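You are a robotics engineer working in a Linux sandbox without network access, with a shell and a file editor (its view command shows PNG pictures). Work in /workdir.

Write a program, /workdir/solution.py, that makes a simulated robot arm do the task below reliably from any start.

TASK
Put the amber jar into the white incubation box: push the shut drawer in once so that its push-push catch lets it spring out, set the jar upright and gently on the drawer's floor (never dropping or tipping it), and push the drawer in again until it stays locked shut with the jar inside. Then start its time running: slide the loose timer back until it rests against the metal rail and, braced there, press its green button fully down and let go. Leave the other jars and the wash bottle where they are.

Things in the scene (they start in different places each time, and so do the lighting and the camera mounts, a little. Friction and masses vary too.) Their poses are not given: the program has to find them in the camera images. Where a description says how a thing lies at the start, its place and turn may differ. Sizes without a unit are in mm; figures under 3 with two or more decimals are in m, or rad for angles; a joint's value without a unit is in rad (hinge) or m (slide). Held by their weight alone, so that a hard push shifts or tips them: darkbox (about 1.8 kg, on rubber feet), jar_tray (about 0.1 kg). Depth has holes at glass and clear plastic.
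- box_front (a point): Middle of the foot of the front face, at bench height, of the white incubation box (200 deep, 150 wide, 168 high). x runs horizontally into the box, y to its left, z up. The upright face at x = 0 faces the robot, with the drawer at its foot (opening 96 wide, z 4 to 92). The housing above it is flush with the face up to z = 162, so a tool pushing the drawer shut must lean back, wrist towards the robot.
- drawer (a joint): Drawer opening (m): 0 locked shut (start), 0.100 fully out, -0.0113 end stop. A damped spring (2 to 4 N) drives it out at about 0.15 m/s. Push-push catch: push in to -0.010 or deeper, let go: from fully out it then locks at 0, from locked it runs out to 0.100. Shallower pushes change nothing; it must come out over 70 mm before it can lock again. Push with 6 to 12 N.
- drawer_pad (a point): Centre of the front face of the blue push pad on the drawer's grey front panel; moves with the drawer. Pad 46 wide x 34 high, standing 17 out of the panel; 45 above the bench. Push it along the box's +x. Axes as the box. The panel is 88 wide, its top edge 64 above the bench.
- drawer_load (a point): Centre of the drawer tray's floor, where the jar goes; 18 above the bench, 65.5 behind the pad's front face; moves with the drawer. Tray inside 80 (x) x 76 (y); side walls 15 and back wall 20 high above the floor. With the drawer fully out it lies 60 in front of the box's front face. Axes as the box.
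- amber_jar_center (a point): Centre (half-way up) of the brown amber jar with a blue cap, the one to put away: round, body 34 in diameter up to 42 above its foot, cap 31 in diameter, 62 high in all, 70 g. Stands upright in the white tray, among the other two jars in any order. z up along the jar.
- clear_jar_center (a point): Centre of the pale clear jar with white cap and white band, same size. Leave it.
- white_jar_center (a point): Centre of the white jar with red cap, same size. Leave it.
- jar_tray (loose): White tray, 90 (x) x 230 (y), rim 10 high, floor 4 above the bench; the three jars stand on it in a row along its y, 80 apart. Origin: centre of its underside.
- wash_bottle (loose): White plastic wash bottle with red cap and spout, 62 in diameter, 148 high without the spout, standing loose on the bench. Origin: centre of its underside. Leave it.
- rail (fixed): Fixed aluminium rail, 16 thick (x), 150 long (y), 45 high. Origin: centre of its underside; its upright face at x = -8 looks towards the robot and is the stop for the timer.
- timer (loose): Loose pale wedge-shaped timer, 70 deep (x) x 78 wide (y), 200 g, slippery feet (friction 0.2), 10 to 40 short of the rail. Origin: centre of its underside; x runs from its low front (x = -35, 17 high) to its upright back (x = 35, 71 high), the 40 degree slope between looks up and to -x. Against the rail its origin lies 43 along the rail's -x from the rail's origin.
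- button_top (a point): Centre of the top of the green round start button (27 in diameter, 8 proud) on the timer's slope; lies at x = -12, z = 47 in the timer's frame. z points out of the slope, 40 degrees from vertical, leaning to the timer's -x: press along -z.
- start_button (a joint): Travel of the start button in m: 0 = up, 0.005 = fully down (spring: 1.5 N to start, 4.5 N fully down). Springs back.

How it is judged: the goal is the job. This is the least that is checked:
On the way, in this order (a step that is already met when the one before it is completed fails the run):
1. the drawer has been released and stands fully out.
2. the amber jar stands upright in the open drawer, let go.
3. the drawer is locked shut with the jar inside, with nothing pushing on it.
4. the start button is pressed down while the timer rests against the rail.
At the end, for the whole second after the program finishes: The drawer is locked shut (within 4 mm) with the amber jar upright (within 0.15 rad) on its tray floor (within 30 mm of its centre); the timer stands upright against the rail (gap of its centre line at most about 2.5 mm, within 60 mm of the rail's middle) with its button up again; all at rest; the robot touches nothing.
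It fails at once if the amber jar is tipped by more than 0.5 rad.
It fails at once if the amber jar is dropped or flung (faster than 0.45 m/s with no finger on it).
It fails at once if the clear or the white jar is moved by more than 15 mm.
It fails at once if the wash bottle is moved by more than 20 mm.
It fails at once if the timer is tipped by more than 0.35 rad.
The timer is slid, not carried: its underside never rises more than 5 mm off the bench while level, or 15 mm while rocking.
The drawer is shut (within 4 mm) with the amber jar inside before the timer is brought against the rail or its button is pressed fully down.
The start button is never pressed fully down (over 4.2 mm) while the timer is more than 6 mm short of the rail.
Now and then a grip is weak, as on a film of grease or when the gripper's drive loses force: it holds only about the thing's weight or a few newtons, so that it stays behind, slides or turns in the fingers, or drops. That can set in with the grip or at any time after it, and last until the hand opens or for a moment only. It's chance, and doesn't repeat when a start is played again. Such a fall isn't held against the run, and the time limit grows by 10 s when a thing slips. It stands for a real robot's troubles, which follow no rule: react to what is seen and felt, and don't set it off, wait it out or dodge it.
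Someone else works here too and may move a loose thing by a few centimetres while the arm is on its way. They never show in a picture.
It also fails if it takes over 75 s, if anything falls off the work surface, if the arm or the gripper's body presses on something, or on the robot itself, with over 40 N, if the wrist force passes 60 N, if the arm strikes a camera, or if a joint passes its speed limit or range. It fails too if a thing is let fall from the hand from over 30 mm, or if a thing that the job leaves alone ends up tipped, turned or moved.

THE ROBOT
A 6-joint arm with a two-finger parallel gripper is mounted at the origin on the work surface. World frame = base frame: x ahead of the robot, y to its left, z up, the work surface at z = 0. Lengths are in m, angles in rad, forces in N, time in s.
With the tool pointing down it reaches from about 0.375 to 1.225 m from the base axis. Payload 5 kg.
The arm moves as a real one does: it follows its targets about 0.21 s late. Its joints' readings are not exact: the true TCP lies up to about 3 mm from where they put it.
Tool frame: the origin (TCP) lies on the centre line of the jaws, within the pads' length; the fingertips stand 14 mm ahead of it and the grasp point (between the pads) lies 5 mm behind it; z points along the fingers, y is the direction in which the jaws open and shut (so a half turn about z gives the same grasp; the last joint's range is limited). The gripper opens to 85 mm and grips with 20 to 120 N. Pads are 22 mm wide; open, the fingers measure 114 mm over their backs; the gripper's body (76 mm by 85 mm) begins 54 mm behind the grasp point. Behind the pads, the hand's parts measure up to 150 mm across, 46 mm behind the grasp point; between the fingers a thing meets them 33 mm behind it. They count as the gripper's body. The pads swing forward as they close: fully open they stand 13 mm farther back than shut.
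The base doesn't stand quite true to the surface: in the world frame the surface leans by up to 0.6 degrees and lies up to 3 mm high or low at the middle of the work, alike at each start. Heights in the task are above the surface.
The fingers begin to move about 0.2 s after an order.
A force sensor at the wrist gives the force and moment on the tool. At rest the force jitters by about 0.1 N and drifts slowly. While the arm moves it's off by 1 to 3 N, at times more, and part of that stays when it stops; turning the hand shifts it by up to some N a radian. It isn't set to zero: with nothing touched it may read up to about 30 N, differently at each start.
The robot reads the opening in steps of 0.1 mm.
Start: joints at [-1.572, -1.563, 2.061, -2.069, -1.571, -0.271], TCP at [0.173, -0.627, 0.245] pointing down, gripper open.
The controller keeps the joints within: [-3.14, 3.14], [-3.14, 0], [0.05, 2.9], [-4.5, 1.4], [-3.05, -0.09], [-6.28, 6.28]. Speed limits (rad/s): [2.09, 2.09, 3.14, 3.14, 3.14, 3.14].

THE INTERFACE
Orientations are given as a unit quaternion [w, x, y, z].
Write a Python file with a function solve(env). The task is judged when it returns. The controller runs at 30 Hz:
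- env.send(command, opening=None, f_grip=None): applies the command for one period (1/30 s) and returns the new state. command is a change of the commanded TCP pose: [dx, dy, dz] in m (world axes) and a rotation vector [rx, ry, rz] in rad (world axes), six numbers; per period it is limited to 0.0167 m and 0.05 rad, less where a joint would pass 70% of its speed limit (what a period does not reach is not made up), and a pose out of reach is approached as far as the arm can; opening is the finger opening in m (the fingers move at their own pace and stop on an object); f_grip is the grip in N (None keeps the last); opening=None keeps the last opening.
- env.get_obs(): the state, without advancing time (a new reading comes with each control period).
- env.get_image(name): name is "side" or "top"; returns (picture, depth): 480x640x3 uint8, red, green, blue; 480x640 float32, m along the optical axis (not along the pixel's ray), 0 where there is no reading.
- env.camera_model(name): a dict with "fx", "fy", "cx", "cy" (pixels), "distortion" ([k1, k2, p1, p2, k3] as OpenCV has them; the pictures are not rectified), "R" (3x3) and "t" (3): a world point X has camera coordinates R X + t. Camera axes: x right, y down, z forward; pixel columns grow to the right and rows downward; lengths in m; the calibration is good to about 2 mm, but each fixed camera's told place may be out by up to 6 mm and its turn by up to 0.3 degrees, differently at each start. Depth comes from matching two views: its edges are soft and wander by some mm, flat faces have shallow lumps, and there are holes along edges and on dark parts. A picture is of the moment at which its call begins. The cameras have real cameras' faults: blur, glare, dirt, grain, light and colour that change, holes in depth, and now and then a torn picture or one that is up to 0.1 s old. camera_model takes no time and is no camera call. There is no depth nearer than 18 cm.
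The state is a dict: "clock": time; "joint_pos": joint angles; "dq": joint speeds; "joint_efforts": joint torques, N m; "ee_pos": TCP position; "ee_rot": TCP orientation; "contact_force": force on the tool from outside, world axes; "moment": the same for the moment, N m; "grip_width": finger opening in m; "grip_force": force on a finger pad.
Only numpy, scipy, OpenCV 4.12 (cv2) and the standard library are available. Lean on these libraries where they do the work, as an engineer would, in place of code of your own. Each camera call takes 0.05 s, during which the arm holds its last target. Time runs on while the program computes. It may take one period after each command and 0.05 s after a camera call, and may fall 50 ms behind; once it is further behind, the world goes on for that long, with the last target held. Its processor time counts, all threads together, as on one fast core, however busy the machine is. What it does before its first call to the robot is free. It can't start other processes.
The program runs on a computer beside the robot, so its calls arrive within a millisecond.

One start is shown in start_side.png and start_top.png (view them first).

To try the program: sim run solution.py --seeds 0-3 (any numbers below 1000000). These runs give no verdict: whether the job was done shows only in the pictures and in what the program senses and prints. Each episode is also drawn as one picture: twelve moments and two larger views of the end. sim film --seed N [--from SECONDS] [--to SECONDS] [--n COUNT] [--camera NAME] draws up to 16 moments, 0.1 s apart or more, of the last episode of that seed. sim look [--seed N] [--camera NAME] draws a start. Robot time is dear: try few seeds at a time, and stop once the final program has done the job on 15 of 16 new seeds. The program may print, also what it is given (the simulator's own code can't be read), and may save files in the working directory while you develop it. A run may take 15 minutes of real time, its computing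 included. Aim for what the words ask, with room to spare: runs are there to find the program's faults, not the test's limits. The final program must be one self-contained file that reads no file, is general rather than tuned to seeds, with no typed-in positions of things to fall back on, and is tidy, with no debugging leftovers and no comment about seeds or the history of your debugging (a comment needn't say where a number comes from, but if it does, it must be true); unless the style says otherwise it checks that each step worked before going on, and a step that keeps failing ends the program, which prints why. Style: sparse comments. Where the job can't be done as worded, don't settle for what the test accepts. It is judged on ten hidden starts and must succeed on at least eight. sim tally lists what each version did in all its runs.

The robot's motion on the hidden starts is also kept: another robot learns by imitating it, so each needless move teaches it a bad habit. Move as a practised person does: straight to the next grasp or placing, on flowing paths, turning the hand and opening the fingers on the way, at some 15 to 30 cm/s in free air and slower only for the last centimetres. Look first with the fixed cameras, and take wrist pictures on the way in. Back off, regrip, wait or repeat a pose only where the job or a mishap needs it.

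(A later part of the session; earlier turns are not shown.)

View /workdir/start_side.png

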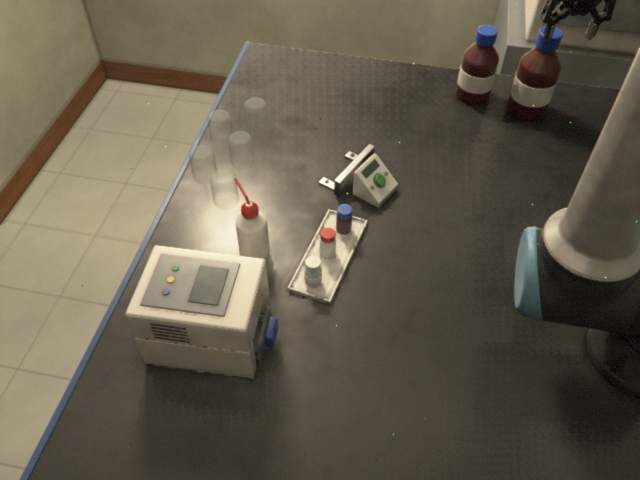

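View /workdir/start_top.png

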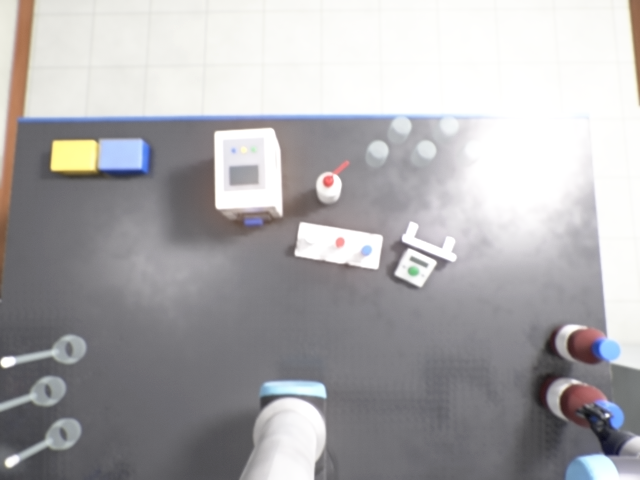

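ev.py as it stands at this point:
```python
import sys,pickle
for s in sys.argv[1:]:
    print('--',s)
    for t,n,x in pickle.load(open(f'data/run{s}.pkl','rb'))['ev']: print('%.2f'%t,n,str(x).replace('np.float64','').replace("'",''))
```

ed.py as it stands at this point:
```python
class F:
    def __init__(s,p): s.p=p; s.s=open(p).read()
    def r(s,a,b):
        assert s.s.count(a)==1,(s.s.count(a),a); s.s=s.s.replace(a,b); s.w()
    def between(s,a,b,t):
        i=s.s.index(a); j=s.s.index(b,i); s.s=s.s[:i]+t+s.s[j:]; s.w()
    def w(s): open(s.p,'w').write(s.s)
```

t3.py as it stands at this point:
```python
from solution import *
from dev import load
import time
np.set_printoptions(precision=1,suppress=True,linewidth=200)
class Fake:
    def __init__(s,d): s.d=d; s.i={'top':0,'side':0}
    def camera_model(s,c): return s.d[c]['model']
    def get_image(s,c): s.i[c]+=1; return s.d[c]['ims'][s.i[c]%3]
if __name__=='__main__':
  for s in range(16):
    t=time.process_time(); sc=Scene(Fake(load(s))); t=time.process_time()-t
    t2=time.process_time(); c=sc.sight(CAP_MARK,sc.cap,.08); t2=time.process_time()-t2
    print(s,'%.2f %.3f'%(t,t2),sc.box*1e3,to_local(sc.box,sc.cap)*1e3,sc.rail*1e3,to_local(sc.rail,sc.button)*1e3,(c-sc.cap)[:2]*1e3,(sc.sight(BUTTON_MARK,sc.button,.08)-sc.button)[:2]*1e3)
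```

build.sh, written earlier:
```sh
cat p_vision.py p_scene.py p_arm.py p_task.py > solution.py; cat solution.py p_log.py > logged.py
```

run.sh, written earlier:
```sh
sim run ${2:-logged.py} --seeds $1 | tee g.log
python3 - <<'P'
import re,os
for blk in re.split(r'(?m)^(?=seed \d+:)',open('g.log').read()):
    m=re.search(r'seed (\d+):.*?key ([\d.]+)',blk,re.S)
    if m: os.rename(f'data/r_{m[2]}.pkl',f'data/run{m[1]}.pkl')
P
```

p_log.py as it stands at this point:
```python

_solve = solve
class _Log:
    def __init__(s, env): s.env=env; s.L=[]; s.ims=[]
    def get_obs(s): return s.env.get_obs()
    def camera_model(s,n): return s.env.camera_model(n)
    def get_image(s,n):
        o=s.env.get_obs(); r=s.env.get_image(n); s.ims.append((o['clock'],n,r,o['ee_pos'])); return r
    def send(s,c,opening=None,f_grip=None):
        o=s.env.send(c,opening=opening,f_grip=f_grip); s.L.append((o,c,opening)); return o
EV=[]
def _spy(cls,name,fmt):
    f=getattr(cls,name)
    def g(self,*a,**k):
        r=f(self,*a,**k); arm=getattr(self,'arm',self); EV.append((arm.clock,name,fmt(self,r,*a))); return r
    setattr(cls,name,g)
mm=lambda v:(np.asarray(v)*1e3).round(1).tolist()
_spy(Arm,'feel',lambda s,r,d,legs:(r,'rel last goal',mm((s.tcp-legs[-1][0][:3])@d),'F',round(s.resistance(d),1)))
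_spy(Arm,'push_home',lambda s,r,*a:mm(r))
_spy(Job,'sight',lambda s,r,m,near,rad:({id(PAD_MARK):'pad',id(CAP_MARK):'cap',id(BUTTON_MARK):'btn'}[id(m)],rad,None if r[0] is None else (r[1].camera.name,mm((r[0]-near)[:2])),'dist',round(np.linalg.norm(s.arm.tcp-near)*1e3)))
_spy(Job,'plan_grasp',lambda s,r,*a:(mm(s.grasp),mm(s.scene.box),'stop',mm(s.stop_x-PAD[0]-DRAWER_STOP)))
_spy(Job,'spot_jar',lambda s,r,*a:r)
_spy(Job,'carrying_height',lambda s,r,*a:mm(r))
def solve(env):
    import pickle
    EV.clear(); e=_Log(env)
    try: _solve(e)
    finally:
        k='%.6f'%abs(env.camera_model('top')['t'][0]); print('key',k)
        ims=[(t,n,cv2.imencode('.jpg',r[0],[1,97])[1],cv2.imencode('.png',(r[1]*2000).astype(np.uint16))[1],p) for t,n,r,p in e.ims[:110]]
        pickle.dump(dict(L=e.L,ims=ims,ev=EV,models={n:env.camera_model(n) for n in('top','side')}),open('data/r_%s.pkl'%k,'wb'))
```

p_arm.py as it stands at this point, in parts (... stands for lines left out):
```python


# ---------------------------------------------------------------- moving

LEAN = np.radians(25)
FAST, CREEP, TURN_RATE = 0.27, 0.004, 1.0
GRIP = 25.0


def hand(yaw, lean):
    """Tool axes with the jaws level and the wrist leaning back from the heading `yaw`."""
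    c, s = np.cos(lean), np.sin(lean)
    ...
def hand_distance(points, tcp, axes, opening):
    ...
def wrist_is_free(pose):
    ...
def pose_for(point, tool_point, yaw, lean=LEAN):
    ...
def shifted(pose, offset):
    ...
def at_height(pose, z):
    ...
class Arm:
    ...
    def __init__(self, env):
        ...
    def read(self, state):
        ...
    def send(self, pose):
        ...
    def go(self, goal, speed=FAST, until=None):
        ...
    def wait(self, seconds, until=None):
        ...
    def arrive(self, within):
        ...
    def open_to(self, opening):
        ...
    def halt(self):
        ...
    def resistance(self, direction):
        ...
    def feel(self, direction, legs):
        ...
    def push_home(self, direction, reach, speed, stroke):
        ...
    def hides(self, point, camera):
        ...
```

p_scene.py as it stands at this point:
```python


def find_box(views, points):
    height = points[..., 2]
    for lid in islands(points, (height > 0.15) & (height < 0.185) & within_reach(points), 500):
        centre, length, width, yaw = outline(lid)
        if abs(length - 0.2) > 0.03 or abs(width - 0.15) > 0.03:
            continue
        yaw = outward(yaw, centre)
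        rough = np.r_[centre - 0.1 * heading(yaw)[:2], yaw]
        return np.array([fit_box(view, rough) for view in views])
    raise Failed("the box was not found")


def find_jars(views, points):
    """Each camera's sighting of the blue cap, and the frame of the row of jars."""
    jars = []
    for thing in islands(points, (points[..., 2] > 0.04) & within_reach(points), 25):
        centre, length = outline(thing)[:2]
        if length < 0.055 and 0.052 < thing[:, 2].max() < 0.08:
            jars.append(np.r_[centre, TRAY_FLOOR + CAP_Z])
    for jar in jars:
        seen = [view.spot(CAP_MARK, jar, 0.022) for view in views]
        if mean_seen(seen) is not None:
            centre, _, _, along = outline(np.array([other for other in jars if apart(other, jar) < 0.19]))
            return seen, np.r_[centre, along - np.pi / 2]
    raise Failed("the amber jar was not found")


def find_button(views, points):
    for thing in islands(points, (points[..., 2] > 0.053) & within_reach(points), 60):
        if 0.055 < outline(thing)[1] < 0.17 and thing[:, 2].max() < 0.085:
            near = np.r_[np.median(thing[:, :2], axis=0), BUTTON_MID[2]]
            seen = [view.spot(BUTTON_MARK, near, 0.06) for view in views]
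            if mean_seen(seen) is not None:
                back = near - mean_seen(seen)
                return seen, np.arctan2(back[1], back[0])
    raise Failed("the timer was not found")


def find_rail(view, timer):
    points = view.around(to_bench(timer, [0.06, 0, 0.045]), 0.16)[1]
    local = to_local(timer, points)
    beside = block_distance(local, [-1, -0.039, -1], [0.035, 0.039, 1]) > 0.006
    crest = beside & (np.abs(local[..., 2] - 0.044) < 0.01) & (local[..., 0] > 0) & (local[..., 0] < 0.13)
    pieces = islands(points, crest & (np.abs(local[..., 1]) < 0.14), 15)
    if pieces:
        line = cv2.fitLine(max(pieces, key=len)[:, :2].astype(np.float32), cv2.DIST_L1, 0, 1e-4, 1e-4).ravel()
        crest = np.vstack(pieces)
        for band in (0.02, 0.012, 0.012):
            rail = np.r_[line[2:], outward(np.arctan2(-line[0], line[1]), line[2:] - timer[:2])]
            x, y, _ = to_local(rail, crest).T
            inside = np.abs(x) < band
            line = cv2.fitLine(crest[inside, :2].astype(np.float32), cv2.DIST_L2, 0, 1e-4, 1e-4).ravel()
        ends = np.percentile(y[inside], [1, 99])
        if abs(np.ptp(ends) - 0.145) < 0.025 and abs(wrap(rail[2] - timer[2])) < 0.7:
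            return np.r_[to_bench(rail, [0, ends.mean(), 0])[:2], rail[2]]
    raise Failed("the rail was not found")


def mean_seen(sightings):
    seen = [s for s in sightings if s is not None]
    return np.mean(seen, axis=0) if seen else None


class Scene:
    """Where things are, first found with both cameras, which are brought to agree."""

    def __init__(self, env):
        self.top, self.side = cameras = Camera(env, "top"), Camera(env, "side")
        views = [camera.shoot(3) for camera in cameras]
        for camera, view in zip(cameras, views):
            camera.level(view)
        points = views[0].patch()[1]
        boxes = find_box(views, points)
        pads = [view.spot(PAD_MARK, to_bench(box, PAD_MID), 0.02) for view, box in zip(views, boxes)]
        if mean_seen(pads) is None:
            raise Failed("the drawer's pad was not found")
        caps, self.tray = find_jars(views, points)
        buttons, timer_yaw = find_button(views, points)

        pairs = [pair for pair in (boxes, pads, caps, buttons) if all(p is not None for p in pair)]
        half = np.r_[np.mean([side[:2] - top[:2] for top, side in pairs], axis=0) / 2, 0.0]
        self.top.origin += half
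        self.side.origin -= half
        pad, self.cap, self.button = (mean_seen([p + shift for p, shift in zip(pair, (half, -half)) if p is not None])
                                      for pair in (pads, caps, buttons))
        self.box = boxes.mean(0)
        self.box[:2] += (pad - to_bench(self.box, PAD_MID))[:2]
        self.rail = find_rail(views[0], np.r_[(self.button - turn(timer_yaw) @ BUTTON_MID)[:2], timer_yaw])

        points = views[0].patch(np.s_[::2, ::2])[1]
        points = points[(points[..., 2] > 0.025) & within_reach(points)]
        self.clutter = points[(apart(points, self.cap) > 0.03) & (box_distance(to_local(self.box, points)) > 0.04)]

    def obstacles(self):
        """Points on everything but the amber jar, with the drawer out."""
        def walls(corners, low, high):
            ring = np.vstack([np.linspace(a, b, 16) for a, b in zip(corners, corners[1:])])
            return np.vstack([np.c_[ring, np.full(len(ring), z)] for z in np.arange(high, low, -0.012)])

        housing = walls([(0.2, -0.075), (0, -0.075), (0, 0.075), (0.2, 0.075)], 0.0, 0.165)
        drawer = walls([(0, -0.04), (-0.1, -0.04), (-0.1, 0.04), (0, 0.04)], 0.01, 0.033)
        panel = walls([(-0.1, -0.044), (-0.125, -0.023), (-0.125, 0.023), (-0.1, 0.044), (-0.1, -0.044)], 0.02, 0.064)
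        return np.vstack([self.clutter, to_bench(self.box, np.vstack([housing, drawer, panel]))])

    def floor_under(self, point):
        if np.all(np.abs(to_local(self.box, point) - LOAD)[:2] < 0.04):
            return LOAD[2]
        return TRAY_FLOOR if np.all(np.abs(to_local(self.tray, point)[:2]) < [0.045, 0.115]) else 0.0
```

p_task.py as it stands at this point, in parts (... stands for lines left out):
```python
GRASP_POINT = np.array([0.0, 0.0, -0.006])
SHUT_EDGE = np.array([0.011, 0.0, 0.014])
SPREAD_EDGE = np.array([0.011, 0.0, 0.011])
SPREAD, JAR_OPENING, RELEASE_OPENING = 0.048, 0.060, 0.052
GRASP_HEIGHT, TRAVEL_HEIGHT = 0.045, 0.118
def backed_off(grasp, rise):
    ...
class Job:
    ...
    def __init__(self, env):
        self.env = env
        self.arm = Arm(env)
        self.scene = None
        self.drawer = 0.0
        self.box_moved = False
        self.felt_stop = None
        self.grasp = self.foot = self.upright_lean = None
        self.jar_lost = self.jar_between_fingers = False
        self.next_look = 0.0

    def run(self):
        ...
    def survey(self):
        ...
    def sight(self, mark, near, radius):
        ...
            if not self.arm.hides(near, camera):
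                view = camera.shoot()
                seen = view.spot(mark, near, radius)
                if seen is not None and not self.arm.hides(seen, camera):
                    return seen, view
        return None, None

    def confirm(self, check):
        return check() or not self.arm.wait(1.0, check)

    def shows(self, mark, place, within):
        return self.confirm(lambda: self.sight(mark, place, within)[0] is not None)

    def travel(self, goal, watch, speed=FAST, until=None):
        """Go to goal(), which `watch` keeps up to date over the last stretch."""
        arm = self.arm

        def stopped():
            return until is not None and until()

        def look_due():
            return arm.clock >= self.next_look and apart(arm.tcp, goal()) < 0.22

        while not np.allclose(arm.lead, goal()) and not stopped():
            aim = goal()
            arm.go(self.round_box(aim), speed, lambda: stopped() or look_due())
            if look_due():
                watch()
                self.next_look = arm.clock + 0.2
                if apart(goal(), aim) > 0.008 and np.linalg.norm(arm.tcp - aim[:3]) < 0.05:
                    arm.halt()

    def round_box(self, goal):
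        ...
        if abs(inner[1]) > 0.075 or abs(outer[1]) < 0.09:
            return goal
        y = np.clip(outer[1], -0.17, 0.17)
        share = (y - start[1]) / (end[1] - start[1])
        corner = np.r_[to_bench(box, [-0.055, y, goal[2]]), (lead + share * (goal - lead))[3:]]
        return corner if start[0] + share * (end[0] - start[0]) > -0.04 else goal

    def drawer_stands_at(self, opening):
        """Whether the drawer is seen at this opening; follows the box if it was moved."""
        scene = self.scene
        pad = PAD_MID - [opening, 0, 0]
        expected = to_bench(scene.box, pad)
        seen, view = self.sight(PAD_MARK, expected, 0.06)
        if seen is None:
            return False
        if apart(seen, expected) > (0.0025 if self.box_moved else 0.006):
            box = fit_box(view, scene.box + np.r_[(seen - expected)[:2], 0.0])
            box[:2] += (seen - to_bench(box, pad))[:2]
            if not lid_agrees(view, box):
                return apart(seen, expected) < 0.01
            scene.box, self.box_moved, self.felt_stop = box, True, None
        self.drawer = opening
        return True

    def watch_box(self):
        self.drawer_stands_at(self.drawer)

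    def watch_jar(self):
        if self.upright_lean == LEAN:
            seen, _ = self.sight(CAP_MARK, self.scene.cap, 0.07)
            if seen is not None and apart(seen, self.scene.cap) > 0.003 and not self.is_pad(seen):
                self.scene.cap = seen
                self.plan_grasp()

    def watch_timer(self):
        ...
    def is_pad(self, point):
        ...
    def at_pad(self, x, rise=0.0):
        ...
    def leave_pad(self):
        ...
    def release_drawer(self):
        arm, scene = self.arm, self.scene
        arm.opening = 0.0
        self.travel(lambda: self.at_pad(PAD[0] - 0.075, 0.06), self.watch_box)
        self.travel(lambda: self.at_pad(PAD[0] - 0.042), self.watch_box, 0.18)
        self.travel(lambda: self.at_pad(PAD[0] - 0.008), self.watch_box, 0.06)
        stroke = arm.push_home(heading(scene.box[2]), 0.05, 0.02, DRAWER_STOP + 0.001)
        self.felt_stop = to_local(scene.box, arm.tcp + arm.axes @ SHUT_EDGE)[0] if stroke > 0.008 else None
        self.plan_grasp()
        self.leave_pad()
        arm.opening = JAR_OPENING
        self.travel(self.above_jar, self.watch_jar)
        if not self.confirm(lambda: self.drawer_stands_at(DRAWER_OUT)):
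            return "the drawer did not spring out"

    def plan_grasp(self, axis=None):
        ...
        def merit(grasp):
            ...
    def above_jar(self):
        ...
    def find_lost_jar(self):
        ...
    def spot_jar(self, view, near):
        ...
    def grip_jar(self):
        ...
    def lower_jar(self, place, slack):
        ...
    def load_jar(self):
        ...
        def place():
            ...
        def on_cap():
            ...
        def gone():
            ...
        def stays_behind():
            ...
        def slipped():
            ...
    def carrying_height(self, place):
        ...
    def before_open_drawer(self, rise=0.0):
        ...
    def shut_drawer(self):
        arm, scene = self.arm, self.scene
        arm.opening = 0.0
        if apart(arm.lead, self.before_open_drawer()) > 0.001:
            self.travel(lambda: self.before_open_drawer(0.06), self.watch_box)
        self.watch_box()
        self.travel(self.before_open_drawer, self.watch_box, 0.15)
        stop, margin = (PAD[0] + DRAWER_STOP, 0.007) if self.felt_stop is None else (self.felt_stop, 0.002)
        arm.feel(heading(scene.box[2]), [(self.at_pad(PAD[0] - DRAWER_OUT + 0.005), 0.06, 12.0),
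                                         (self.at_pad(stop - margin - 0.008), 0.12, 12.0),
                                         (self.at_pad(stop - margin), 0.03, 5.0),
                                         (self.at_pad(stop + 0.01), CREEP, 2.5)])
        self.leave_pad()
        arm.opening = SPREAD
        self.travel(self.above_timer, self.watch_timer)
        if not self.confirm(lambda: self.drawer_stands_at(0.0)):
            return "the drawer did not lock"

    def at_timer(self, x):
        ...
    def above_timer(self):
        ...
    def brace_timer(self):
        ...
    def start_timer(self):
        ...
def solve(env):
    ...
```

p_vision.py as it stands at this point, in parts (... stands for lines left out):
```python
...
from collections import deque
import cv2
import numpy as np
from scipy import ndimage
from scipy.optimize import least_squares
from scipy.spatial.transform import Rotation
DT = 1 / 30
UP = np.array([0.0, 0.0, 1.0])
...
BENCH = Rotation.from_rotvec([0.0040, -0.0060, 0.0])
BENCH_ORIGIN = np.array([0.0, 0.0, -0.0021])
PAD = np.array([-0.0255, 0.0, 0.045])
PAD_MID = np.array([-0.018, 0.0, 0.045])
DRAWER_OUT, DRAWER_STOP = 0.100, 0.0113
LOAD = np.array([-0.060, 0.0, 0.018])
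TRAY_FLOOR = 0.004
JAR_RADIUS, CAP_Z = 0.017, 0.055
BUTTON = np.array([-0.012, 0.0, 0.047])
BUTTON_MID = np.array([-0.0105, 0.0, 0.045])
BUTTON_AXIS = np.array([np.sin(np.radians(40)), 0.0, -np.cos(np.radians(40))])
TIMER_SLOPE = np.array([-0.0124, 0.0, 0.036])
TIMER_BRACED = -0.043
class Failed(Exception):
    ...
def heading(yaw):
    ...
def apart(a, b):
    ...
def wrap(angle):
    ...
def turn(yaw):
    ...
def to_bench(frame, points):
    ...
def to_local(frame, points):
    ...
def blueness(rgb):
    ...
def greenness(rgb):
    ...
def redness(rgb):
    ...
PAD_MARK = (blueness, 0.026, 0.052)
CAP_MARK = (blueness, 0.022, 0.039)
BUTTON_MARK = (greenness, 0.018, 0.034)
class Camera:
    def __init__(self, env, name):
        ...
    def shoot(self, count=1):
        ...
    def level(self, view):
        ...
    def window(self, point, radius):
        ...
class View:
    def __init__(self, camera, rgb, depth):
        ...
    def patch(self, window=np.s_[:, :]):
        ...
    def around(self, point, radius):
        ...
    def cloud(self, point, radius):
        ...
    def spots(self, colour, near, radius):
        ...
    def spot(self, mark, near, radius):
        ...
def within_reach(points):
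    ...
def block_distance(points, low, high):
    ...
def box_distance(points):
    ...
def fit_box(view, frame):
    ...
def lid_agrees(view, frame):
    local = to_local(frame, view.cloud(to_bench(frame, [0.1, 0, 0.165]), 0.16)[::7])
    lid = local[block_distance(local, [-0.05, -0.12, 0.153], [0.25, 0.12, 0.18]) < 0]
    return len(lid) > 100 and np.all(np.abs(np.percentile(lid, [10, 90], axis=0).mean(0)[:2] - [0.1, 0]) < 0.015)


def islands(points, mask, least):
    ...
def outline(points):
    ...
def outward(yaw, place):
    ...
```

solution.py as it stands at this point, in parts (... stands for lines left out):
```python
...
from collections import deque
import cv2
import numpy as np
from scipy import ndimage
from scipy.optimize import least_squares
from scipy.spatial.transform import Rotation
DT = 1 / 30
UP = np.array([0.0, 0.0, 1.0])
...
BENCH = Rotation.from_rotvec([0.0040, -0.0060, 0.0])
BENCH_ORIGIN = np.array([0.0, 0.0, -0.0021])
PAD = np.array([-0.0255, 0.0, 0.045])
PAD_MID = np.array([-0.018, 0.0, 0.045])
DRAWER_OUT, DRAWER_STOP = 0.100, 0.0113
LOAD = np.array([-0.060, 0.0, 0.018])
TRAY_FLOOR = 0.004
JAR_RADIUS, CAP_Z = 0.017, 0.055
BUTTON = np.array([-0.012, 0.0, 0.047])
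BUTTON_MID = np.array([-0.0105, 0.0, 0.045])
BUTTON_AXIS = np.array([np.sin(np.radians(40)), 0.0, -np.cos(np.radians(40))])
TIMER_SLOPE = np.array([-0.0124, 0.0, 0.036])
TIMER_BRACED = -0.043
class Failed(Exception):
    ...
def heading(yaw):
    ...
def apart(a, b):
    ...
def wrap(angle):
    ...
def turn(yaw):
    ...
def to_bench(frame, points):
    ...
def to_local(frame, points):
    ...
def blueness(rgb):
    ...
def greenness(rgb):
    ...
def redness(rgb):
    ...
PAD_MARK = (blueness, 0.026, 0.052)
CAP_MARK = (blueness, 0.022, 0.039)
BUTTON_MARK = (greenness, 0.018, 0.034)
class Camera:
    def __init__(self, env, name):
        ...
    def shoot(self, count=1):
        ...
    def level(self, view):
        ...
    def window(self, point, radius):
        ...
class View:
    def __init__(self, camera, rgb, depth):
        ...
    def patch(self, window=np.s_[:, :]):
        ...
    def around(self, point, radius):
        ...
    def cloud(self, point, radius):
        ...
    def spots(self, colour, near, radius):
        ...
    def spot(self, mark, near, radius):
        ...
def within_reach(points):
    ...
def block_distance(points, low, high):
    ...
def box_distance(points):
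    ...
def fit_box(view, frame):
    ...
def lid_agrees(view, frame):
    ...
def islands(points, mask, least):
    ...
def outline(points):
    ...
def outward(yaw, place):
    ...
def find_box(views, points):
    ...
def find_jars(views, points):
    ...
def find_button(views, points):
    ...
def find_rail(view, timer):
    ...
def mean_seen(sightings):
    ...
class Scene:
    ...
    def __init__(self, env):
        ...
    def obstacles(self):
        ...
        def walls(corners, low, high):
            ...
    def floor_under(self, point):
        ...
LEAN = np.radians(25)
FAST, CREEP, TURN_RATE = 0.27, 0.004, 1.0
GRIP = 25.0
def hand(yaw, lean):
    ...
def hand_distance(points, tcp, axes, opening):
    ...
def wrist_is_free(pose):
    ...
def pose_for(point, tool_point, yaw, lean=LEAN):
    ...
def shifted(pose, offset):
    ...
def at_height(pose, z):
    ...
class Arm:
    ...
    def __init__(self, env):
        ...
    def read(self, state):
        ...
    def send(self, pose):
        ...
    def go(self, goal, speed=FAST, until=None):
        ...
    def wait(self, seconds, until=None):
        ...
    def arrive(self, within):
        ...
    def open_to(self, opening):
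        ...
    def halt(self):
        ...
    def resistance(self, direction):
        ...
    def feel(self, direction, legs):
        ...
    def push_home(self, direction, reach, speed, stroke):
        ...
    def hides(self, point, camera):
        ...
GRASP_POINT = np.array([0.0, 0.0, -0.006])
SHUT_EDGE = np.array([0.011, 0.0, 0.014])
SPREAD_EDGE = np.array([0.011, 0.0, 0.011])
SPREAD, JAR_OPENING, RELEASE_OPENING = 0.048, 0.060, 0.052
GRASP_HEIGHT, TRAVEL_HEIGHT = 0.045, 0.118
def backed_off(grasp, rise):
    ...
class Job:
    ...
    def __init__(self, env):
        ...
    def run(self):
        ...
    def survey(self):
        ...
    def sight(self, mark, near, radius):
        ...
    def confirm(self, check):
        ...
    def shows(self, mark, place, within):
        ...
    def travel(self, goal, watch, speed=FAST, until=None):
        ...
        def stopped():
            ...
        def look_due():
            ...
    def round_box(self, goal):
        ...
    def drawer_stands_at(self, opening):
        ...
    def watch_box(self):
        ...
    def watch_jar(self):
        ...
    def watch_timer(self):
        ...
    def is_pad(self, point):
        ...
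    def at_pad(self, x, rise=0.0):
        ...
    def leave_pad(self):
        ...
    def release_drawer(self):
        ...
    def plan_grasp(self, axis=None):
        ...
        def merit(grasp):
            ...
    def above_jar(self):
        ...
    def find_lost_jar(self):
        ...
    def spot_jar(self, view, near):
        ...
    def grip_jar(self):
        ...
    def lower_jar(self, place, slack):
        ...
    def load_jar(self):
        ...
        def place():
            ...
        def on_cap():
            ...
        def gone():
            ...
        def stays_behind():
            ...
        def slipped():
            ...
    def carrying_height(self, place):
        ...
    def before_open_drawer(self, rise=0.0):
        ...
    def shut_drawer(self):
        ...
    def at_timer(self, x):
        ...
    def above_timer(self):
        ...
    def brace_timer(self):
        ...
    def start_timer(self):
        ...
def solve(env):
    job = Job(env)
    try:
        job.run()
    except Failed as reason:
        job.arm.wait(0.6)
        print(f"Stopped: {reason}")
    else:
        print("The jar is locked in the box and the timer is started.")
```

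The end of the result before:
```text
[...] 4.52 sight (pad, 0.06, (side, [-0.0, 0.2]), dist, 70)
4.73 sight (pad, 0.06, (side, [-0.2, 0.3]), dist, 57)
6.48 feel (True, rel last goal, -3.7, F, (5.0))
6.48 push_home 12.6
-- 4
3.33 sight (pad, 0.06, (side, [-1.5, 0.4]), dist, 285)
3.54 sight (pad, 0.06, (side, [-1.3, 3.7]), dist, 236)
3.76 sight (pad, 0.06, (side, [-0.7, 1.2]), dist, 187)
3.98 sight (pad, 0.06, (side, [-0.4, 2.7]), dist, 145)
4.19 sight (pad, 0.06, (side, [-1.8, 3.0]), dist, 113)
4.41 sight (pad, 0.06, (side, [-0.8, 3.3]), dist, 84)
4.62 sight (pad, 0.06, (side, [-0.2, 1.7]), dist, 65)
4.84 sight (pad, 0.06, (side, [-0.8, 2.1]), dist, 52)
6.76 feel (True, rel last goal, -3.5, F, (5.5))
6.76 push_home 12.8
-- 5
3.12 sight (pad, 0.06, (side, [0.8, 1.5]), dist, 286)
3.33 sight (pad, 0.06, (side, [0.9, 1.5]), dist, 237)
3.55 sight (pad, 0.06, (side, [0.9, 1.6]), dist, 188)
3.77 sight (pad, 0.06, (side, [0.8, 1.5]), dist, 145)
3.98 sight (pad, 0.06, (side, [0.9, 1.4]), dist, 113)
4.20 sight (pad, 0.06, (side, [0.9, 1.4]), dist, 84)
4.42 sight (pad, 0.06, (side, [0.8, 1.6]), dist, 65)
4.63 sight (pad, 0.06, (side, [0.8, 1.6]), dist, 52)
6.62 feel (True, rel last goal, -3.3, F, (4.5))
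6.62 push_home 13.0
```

```bash
cd /workdir; sed -i "s/mm(s.stop_x-PAD\[0\]-DRAWER_STOP)/s.felt_stop and mm(s.felt_stop-PAD[0]-DRAWER_STOP)/" p_log.py; sed -i 's/FAST, CREEP, TURN_RATE = 0.27, 0.004, 1.0/FAST, CREEP, TURN_RATE = 0.27, 0.003, 1.0/' p_arm.py; sh build.sh; sh run.sh 2; python3 ev.py 2; grep -q "is started" g.log && sh run.sh 4-5 && python3 ev.py 4 5 | grep -v "sight (pad"
```

```text
seed 2: ran (26.82 s, 0.33 s of it while the program computed)
  peaks (forces smoothed over 0.04 s; joint_speed as a share of its limit): {'wrist_N': 12.36, 'joint_speed': 0.36}; upsets: ['darkbox was moved 19 mm at 4.1 s']
  printed:
    The jar is locked in the box and the timer is started.
    key 0.094979
seed 2 drawn, picture: /workdir/pics/film_25_2.png
1 run
-- 2
3.00 sight (pad, 0.06, (side, [0.0, -0.3]), dist, 283)
3.22 sight (pad, 0.06, (side, [0.0, -0.3]), dist, 234)
3.43 sight (pad, 0.06, (side, [0.1, -0.1]), dist, 186)
3.65 sight (pad, 0.06, (side, [0.2, -0.1]), dist, 143)
3.87 sight (pad, 0.06, (side, [0.1, -0.1]), dist, 113)
4.08 sight (pad, 0.06, (side, [17.0, -8.8]), dist, 84)
4.30 sight (pad, 0.06, (side, [-0.1, 0.2]), dist, 83)
4.52 sight (pad, 0.06, (side, [-0.0, 0.2]), dist, 70)
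4.73 sight (pad, 0.06, (side, [-0.2, 0.3]), dist, 57)
6.68 feel (True, rel last goal, -3.8, F, (4.1))
6.68 push_home 12.5
6.68 plan_grasp ([633.8, -9.5, 43.6, -83.4, 436.3], [653.2, 130.1, -83.4], stop, -5.3)
7.15 sight (cap, 0.07, (side, [-0.3, 0.3]), dist, 151)
7.37 sight (cap, 0.07, (side, [-0.3, 0.2]), dist, 160)
7.58 sight (cap, 0.07, (side, [-0.3, 0.3]), dist, 140)
7.70 sight (pad, 0.06, (side, [20.3, -1.7]), dist, 103)
7.78 sight (pad, 0.06, (side, [11.3, -0.5]), dist, 118)
7.87 sight (pad, 0.06, (side, [2.6, 0.1]), dist, 133)
7.95 sight (cap, 0.07, (side, [-0.3, 0.3]), dist, 83)
8.17 sight (cap, 0.07, (side, [0.3, 0.1]), dist, 69)
9.12 feel (False, rel last goal, -2.9, F, (0.2))
9.52 carrying_height 138.6
10.08 sight (pad, 0.06, (side, [-1.8, 0.6]), dist, 183)
10.30 sight (pad, 0.06, (side, [-1.8, 0.5]), dist, 190)
10.52 sight (pad, 0.06, (side, [-1.8, 0.3]), dist, 179)
10.73 sight (pad, 0.06, (side, [-1.7, 0.4]), dist, 148)
12.85 feel (True, rel last goal, -7.4, F, (7.4))
14.28 sight (cap, 0.024, (side, [-0.1, 3.0]), dist, 102)
14.28 sight (pad, 0.06, (side, [-1.7, 0.2]), dist, 65)
16.35 feel (True, rel last goal, -17.2, F, (3.3))
17.88 sight (btn, 0.09, (side, [0.6, 1.3]), dist, 253)
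18.10 sight (btn, 0.09, (top, [-0.5, -1.1]), dist, 203)
18.32 sight (btn, 0.09, (top, [-0.2, -0.9]), dist, 153)
18.40 sight (pad, 0.06, (side, [-1.9, 0.0]), dist, 362)
18.52 sight (btn, 0.09, (top, [-0.5, -1.0]), dist, 115)
18.73 sight (btn, 0.09, None, dist, 86)
20.83 feel (True, rel last goal, -14.7, F, (8.6))
24.13 feel (True, rel last goal, -3.8, F, (6.5))
24.13 push_home 5.2
25.13 sight (btn, 0.012, (side, [3.6, -0.5]), dist, 88)
seed 4: ran (28.87 s, 0.28 s of it while the program computed)
  peaks (forces smoothed over 0.04 s; joint_speed as a share of its limit): {'wrist_N': 11.74, 'joint_speed': 0.35}
  printed:
    The jar is locked in the box and the timer is started.
    key 0.074115
seed 5: ran (28.64 s, 0.26 s of it while the program computed)
  peaks (forces smoothed over 0.04 s; joint_speed as a share of its limit): {'wrist_N': 12.18, 'joint_speed': 0.43}
  printed:
    The jar is locked in the box and the timer is started.
    key 0.073712
seed 4 drawn, picture: /workdir/pics/film_27_4.png
seed 5 drawn, picture: /workdir/pics/film_27_5.png
2 run
-- 4
6.99 feel (True, rel last goal, -3.5, F, (4.7))
6.99 push_home 12.8
6.99 plan_grasp ([587.4, -60.5, 43.6, -107.0, 436.3], [680.6, 199.9, -107.0], stop, -0.2)
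7.96 sight (cap, 0.07, (side, [0.5, -1.8]), dist, 227)
8.18 sight (cap, 0.07, (top, [0.4, 0.6]), dist, 179)
8.39 sight (cap, 0.07, (top, [-0.1, 1.0]), dist, 129)
8.59 sight (cap, 0.07, (top, [-0.1, 1.4]), dist, 92)
8.81 sight (cap, 0.07, None, dist, 67)
9.62 feel (False, rel last goal, -4.4, F, (-0.3))
10.03 carrying_height 133.6
13.54 feel (True, rel last goal, -7.5, F, (6.1))
14.97 sight (cap, 0.024, (side, [-0.1, -1.1]), dist, 102)
17.74 feel (True, rel last goal, -10.0, F, (4.2))
19.81 sight (btn, 0.09, (top, [-0.1, -0.9]), dist, 244)
20.02 sight (btn, 0.09, (top, [-0.1, -0.9]), dist, 195)
20.24 sight (btn, 0.09, (top, [-0.1, -0.9]), dist, 146)
20.44 sight (btn, 0.09, (top, [-0.1, -0.9]), dist, 110)
20.66 sight (btn, 0.09, (top, [-0.8, -1.9]), dist, 84)
22.94 feel (True, rel last goal, -15.4, F, (5.3))
26.31 feel (True, rel last goal, -3.5, F, (3.5))
26.31 push_home 5.5
27.31 sight (btn, 0.012, (side, [2.1, -0.0]), dist, 88)
-- 5
6.89 feel (True, rel last goal, -3.3, F, (3.7))
6.89 push_home 13.0
6.89 plan_grasp ([496.8, -78.7, 43.6, -42.8, 436.3], [650.9, 156.9, -42.8], stop, 0.8)
7.83 sight (cap, 0.07, (top, [0.7, 1.6]), dist, 210)
8.04 sight (cap, 0.07, (top, [0.9, 1.4]), dist, 164)
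8.26 sight (cap, 0.07, (top, [0.5, 1.6]), dist, 115)
8.46 sight (cap, 0.07, None, dist, 82)
8.66 sight (cap, 0.07, (side, [0.3, -0.5]), dist, 64)
9.61 feel (False, rel last goal, -2.9, F, (0.6))
10.01 carrying_height 137.1
13.56 feel (True, rel last goal, -7.4, F, (6.4))
14.99 sight (cap, 0.024, (side, [0.2, -2.4]), dist, 102)
17.66 feel (True, rel last goal, -10.0, F, (4.2))
19.29 sight (btn, 0.09, (top, [-1.1, 1.5]), dist, 241)
19.51 sight (btn, 0.09, (top, [-1.1, 0.9]), dist, 192)
19.73 sight (btn, 0.09, (top, [-1.1, 1.1]), dist, 144)
19.93 sight (btn, 0.09, (top, [-0.7, 0.8]), dist, 109)
20.14 sight (btn, 0.09, (top, [-0.5, -0.1]), dist, 84)
22.43 feel (True, rel last goal, -13.6, F, (6.0))
26.09 feel (True, rel last goal, -3.5, F, (6.8))
26.09 push_home 5.5
27.09 sight (btn, 0.012, (side, [2.4, -2.3]), dist, 88)
```

```bash
cd /workdir; python3 - <<'E'
from ed import F
f=F('p_scene.py')
f.r('''    def obstacles(self):''','''    def shift(self, offset):
        for place in (self.top.origin, self.side.origin, self.box, self.rail, self.tray,
                      self.cap, self.button, self.clutter):
            place[..., :2] += offset[:2]

    def obstacles(self):''')
f=F('p_task.py')
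f.r('''        self.felt_stop = to_local(scene.box, arm.tcp + arm.axes @ SHUT_EDGE)[0] if stroke > 0.008 else None
''','''        # Where the end stop is felt tells how far the cameras are off along the box.
        error = to_local(scene.box, arm.tcp + arm.axes @ SHUT_EDGE)[0] - PAD[0] - DRAWER_STOP
        self.stop_known = stroke > 0.008 and abs(error) < 0.01
        if self.stop_known:
            scene.shift(error * heading(scene.box[2]))
''')
f.r("        self.box_moved = False\n        self.felt_stop = None\n","        self.stop_known = False\n")
f.r("scene.box, self.box_moved, self.felt_stop = box, True, None","scene.box, self.stop_known = box, False")
f.r("(0.0025 if self.box_moved else 0.006)","0.007")
f.r("stop, margin = (PAD[0] + DRAWER_STOP, 0.007) if self.felt_stop is None else (self.felt_stop, 0.002)","stop, margin = PAD[0] + DRAWER_STOP, 0.002 if self.stop_known else 0.006")
f.between("    def drawer_stands_at(","    def watch_jar(",'''    def follow_box(self, opening):
        """Whether the drawer is seen at this opening, allowing that the box was moved."""
        scene = self.scene
        pad = PAD_MID - [opening, 0, 0]
        expected = to_bench(scene.box, pad)
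        seen, view = self.sight(PAD_MARK, expected, 0.06)
        if seen is None:
            return False
        if apart(seen, expected) > 0.007:
            box = fit_box(view, scene.box + np.r_[(seen - expected)[:2], 0.0])
            box[:2] += (seen - to_bench(box, pad))[:2]
            if not lid_agrees(view, box):
                return False
            scene.box, self.stop_known = box, False
        return True

    def drawer_comes_to(self, opening):
        pad = to_bench(self.scene.box, PAD_MID - [opening, 0, 0])
        there = self.shows(PAD_MARK, pad, 0.007) or self.follow_box(opening)
        if there:
            self.drawer = opening
        return there

    def watch_box(self):
        self.follow_box(self.drawer)

''')
f.r("self.confirm(lambda: self.drawer_stands_at(DRAWER_OUT))","self.drawer_comes_to(DRAWER_OUT)")
f.r("self.confirm(lambda: self.drawer_stands_at(0.0))","self.drawer_comes_to(0.0)")
f.between("    def confirm(","    def travel(",'''    def shows(self, mark, place, within):
        def there():
            return self.sight(mark, place, within)[0] is not None

        return there() or not self.arm.wait(1.0, there)

''')
E
sh build.sh; cat > t5.py <<'E'
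from t3 import *
for s in range(16):
    sc=Scene(Fake(load(s))); out=[]
    for cam in (sc.side,sc.top):
        view=cam.shoot(); frame=sc.box
        local = to_local(frame, view.cloud(to_bench(frame, [0.1, 0, 0.165]), 0.16)[::7])
        lid = local[block_distance(local, [-0.05, -0.12, 0.153], [0.25, 0.12, 0.18]) < 0]
        out+=[(np.percentile(lid, [10, 90], axis=0).mean(0)[:2] - [0.1, 0])*1e3,(fit_box(view,frame+[0,0,.15])-frame)*1e3]
    print(s,*out)
E
python3 t5.py; sed -i "s/s.felt_stop and mm(s.felt_stop-PAD\[0\]-DRAWER_STOP)/s.stop_known/; s/^_spy(Job,'spot_jar'/_spy(Job,'follow_box',lambda s,r,*a:r) if 0 else None\n&/" p_log.py; sed -i '/follow_box/d' p_log.py
cat >> p_log.py <<'E'
_sh=Scene.shift
def _shift(s,o): EV.append((0,'shift',mm(o))); _sh(s,o)
Scene.shift=_shift
E
sh build.sh; sim film --seed 5 --from 8.4 --to 27 --n 16
```

```text
0 [-5.9  9.7] [ 0.5 -0.8  8.3] [-4.4 -5.8] [ 1.3 -0.7 -7.1]
1 [-4.6 10.4] [ 2.1  1.8 -0. ] [-5.2  0.8] [ 3.4  2.3 12.3]
2 [-7.4 10.5] [ 0.1 -0.3 10.3] [-6.  -5.4] [  0.1   1.2 -25.2]
3 [-4.3  6.9] [  3.   -1.  -10.7] [-3.4 -5. ] [ 2.7 -1.6 -5.1]
4 [-6.4 11.2] [ 1.3  0.2 14.1] [-4.3 -4.7] [  3.2   2.4 -29.6]
5 [-5.2 12.9] [ 0.   2.5 -3.9] [-3.9  1.7] [  3.    6.1 -11.1]
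6 [-4.  11.2] [  2.    3.2 -10.6] [-4.3 -3.1] [1.2 1.1 8.5]
7 [-7.3  8.5] [-0.6 -1.3 17. ] [-6.3 -5.9] [ 0.4 -1.9  4.6]
8 [-4.1 10.9] [2.3 1.  9.9] [-3.8 -3.9] [ 4.1  0.8 -9.9]
9 [-4.7 13.2] [ 1.   0.9 11.7] [-5.6 -3.7] [  1.6   3.3 -11.9]
10 [-5.2 11.3] [2.1 0.8 5.8] [-3.  -2.8] [3.2 0.3 2.2]
11 [-5.3  9. ] [ 2.  -0.9 11.1] [-2.8 -6.4] [ 3.8 -1.9 -7.1]
12 [-9.1  9.3] [-0.6  2.4  2.7] [-4.  -6.6] [ 0.9 -1.5  3.8]
13 [-7.7  7.7] [-0.7 -1.6  7.3] [-5.  -6.1] [  0.   -1.7 -13.9]
14 [-5.3  9.3] [-0.5 -0.5  1.9] [-5.8 -4.1] [ 2. -1. 13.]
15 [-6.2  8.4] [ 0.1 -1.7  9.6] [-7.5 -4.8] [-0.8 -2.4  0.8]
picture: /workdir/pics/part_0_5.png
```

View /workdir/pics/part_0_5.png

```bash
cd /workdir; sed -i 's/\[10, 90\]/[3, 97]/' t5.py; python3 t5.py | cut -c1-70 | head -16; python3 - <<'E'
from ed import F
f=F('p_vision.py')
f.r("    return len(lid) > 100 and np.all(np.abs(np.percentile(lid, [10, 90], axis=0).mean(0)[:2] - [0.1, 0]) < 0.015)",
"    if len(lid) < 100:\n        return False\n    x, y, _ = np.percentile(lid, [3, 97], axis=0).mean(0)\n    return abs(x - 0.097) < 0.012 and abs(y) < 0.02")
E
sh build.sh; sh run.sh 6-11; python3 ev.py 6 7 8 9 10 11 | grep -E "^--|shift|feel|push_home|0\.012|0\.024|0\.007"
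```

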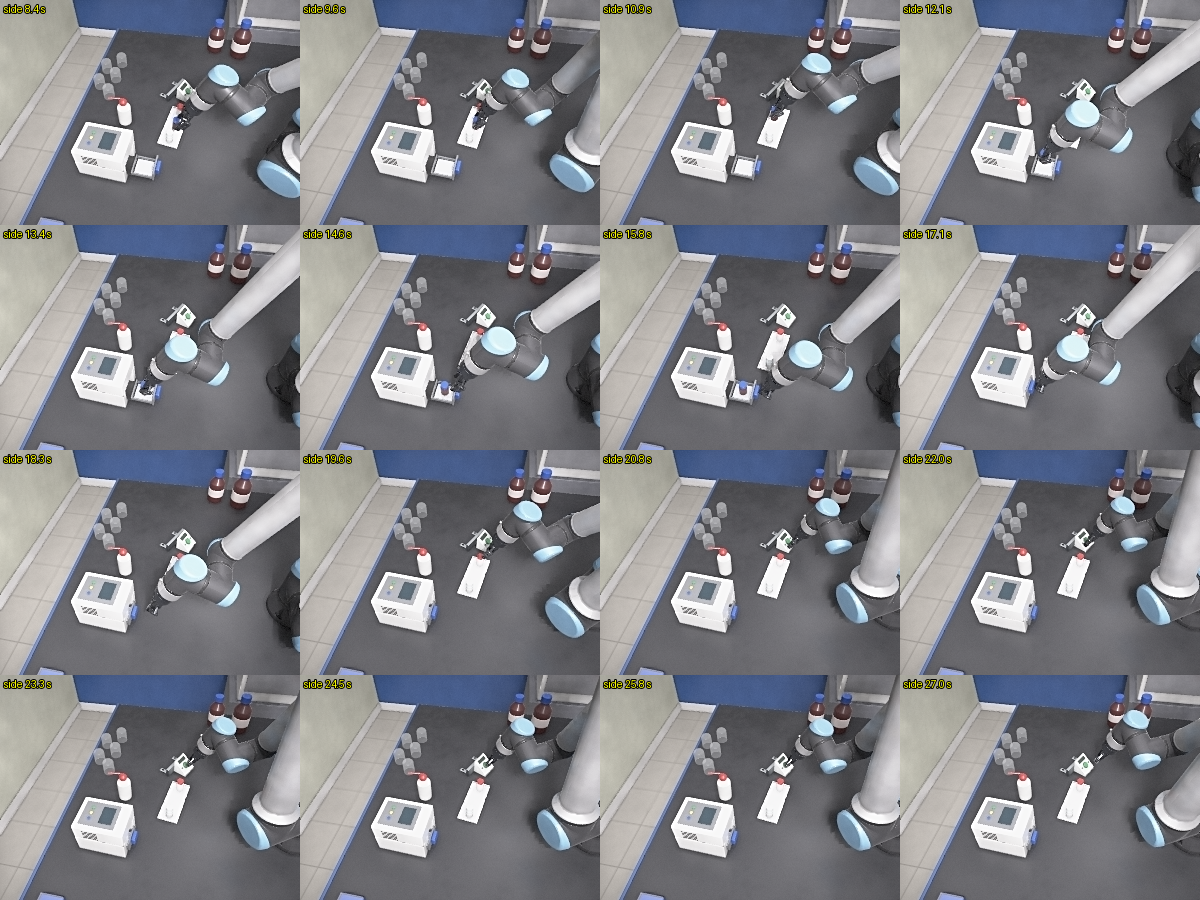

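```text
0 [-4.9  6.4] [ 0.5 -0.8  8.3] [-2.6 -5.2] [ 1.3 -0.7 -7.1]
1 [-3.2  7.3] [ 2.1  1.8 -0. ] [-3.3  1.2] [ 3.4  2.3 12.3]
2 [-6.1  6.9] [ 0.1 -0.3 10.3] [-4.3 -4.1] [  0.1   1.2 -25.2]
3 [-3.4  4.2] [  3.   -1.  -10.7] [-2.9 -4.6] [ 2.7 -1.6 -5.1]
4 [-5.1  8.5] [ 1.3  0.2 14.1] [-3.1 -3.7] [  3.2   2.4 -29.6]
5 [-4.4  9.8] [ 0.   2.5 -3.9] [-2.4  2.7] [  3.    6.1 -11.1]
6 [-2.3  8.1] [  2.    3.2 -10.6] [-3.7 -1.9] [1.2 1.1 8.5]
7 [-6.4  5.3] [-0.6 -1.3 17. ] [-4.9 -5.2] [ 0.4 -1.9  4.6]
8 [-3.1  8.7] [2.3 1.  9.9] [-2.5 -3. ] [ 4.1  0.8 -9.9]
9 [-3.9 10.3] [ 1.   0.9 11.7] [-4.  -2.2] [  1.6   3.3 -11.9]
10 [-4.8  8.4] [2.1 0.8 5.8] [-2.  -1.9] [3.2 0.3 2.2]
11 [-3.9  6.4] [ 2.  -0.9 11.1] [-2.  -5.7] [ 3.8 -1.9 -7.1]
12 [-7.6  6.5] [-0.6  2.4  2.7] [-3.2 -5.8] [ 0.9 -1.5  3.8]
13 [-6.9  4.9] [-0.7 -1.6  7.3] [-3.8 -5.3] [  0.   -1.7 -13.9]
14 [-4.6  5.7] [-0.5 -0.5  1.9] [-4. -4.] [ 2. -1. 13.]
15 [-5.3  4.9] [ 0.1 -1.7  9.6] [-5.9 -4.1] [-0.8 -2.4  0.8]
seed 6: ran (28.87 s, 0.27 s of it while the program computed)
  peaks (forces smoothed over 0.04 s; joint_speed as a share of its limit): {'wrist_N': 11.33, 'joint_speed': 0.37}
  printed:
    The jar is locked in the box and the timer is started.
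    key 0.096457
seed 7: ran (30.0 s, 0.25 s of it while the program computed)
  peaks (forces smoothed over 0.04 s; joint_speed as a share of its limit): {'wrist_N': 10.49, 'joint_speed': 0.37}
  printed:
    The jar is locked in the box and the timer is started.
    key 0.080101
seed 8: ran (28.74 s, 0.26 s of it while the program computed)
  peaks (forces smoothed over 0.04 s; joint_speed as a share of its limit): {'wrist_N': 12.42, 'joint_speed': 0.39}; upsets: ['darkbox was moved 16 mm at 4.4 s']
  printed:
    The jar is locked in the box and the timer is started.
    key 0.108741
seed 9: ran (29.75 s, 0.25 s of it while the program computed)
  peaks (forces smoothed over 0.04 s; joint_speed as a share of its limit): {'wrist_N': 11.28, 'joint_speed': 0.34}; upsets: ['darkbox was moved 22 mm at 4.3 s']
  printed:
    The jar is locked in the box and the timer is started.
    key 0.062086
seed 10: ran (28.04 s, 0.26 s of it while the program computed)
  peaks (forces smoothed over 0.04 s; joint_speed as a share of its limit): {'wrist_N': 12.11, 'joint_speed': 0.36}
  printed:
    The jar is locked in the box and the timer is started.
    key 0.104865
seed 11: ran (29.64 s, 0.28 s of it while the program computed)
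  peaks (forces smoothed over 0.04 s; joint_speed as a share of its limit): {'wrist_N': 11.25, 'joint_speed': 0.39}
  printed:
    The jar is locked in the box and the timer is started.
    key 0.060271
seed 6 drawn, picture: /workdir/pics/film_33_6.png
seed 7 drawn, picture: /workdir/pics/film_33_7.png
seed 8 drawn, picture: /workdir/pics/film_33_8.png
seed 9 drawn, picture: /workdir/pics/film_33_9.png
seed 10 drawn, picture: /workdir/pics/film_33_10.png
seed 11 drawn, picture: /workdir/pics/film_33_11.png
6 run
-- 6
7.08 feel (True, rel last goal, -3.7, F, (4.1))
7.08 push_home 12.6
0.00 shift [3.1, -0.1, 0.0]
8.47 sight (pad, 0.007, (side, [2.4, -1.6]), dist, 177)
9.65 feel (False, rel last goal, -3.4, F, (0.0))
13.60 feel (True, rel last goal, -7.6, F, (5.7))
15.03 sight (cap, 0.024, (side, [0.8, 2.1]), dist, 102)
17.80 feel (True, rel last goal, -10.0, F, (3.6))
20.23 sight (pad, 0.007, (side, [1.1, -0.2]), dist, 448)
22.93 feel (True, rel last goal, -14.3, F, (7.6))
26.27 feel (True, rel last goal, -3.6, F, (4.5))
26.27 push_home 5.4
27.30 sight (btn, 0.012, (side, [1.3, -0.7]), dist, 88)
-- 7
7.25 feel (True, rel last goal, -3.4, F, (4.0))
7.25 push_home 12.9
0.00 shift [2.1, -0.1, 0.0]
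9.10 sight (pad, 0.007, (side, [1.3, 0.5]), dist, 293)
10.37 feel (False, rel last goal, -2.9, F, (0.1))
14.72 feel (True, rel last goal, -7.5, F, (7.0))
16.15 sight (cap, 0.024, (side, [-1.5, -0.5]), dist, 102)
19.08 feel (True, rel last goal, -9.4, F, (1.9))
21.67 sight (pad, 0.007, (side, [0.3, 0.5]), dist, 503)
24.12 feel (True, rel last goal, -16.5, F, (5.2))
27.45 feel (True, rel last goal, -3.2, F, (3.2))
27.45 push_home 5.8
28.45 sight (btn, 0.012, (side, [1.9, -1.2]), dist, 88)
-- 8
7.42 feel (True, rel last goal, -3.6, F, (3.8))
7.42 push_home 12.7
0.00 shift [0.1, 0.0, 0.0]
8.90 sight (pad, 0.007, (side, [1.0, 0.4]), dist, 193)
10.13 feel (False, rel last goal, -3.8, F, (-0.4))
14.12 feel (True, rel last goal, -7.5, F, (6.6))
15.55 sight (cap, 0.024, (side, [1.8, -5.1]), dist, 102)
18.22 feel (True, rel last goal, -10.0, F, (4.3))
20.50 sight (pad, 0.007, (side, [-0.2, 0.5]), dist, 439)
22.98 feel (True, rel last goal, -17.8, F, (6.5))
26.18 feel (True, rel last goal, -3.3, F, (3.2))
26.18 push_home 5.7
27.18 sight (btn, 0.012, (side, [1.1, 0.7]), dist, 88)
-- 9
6.78 feel (True, rel last goal, -3.4, F, (2.4))
6.78 push_home 12.9
0.00 shift [-4.5, -0.4, -0.0]
8.57 sight (pad, 0.007, (side, [1.0, -0.6]), dist, 272)
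9.82 feel (False, rel last goal, -3.8, F, (-0.1))
14.03 feel (True, rel last goal, -7.6, F, (5.9))
15.47 sight (cap, 0.024, (side, [-1.2, 1.5]), dist, 102)
18.23 feel (True, rel last goal, -9.9, F, (4.1))
20.55 sight (pad, 0.007, (side, [0.0, -0.3]), dist, 439)
23.37 feel (True, rel last goal, -12.1, F, (6.0))
27.23 feel (True, rel last goal, -3.8, F, (5.2))
27.23 push_home 5.2
28.20 sight (btn, 0.012, (side, [3.3, 0.2]), dist, 88)
-- 10
6.68 feel (True, rel last goal, -3.7, F, (3.5))
6.68 push_home 12.6
0.00 shift [-1.0, 0.1, -0.0]
8.00 sight (pad, 0.007, (side, [1.7, 0.4]), dist, 155)
9.25 feel (False, rel last goal, -3.0, F, (-0.1))
13.02 feel (True, rel last goal, -7.5, F, (6.7))
14.45 sight (cap, 0.024, (side, [0.4, -0.7]), dist, 102)
17.15 feel (True, rel last goal, -10.0, F, (4.4))
19.37 sight (pad, 0.007, (side, [0.1, -1.3]), dist, 405)
22.18 feel (True, rel last goal, -14.7, F, (7.7))
25.48 feel (True, rel last goal, -3.8, F, (5.6))
25.48 push_home 5.2
26.48 sight (btn, 0.012, (side, [1.7, -1.4]), dist, 88)
-- 11
6.77 feel (True, rel last goal, -3.5, F, (4.0))
6.77 push_home 12.8
0.00 shift [-0.1, 0.0, -0.0]
8.58 sight (pad, 0.007, (side, [2.3, 0.8]), dist, 286)
9.73 feel (False, rel last goal, -4.4, F, (0.4))
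14.05 feel (True, rel last goal, -7.6, F, (7.3))
15.48 sight (cap, 0.024, (side, [-0.9, -2.1]), dist, 102)
18.25 feel (True, rel last goal, -10.1, F, (3.6))
20.57 sight (pad, 0.007, (side, [0.6, -0.1]), dist, 423)
23.42 feel (True, rel last goal, -14.5, F, (7.4))
27.12 feel (True, rel last goal, -3.8, F, (4.8))
27.12 push_home 5.2
28.08 sight (btn, 0.012, (side, [3.2, -0.2]), dist, 89)
```

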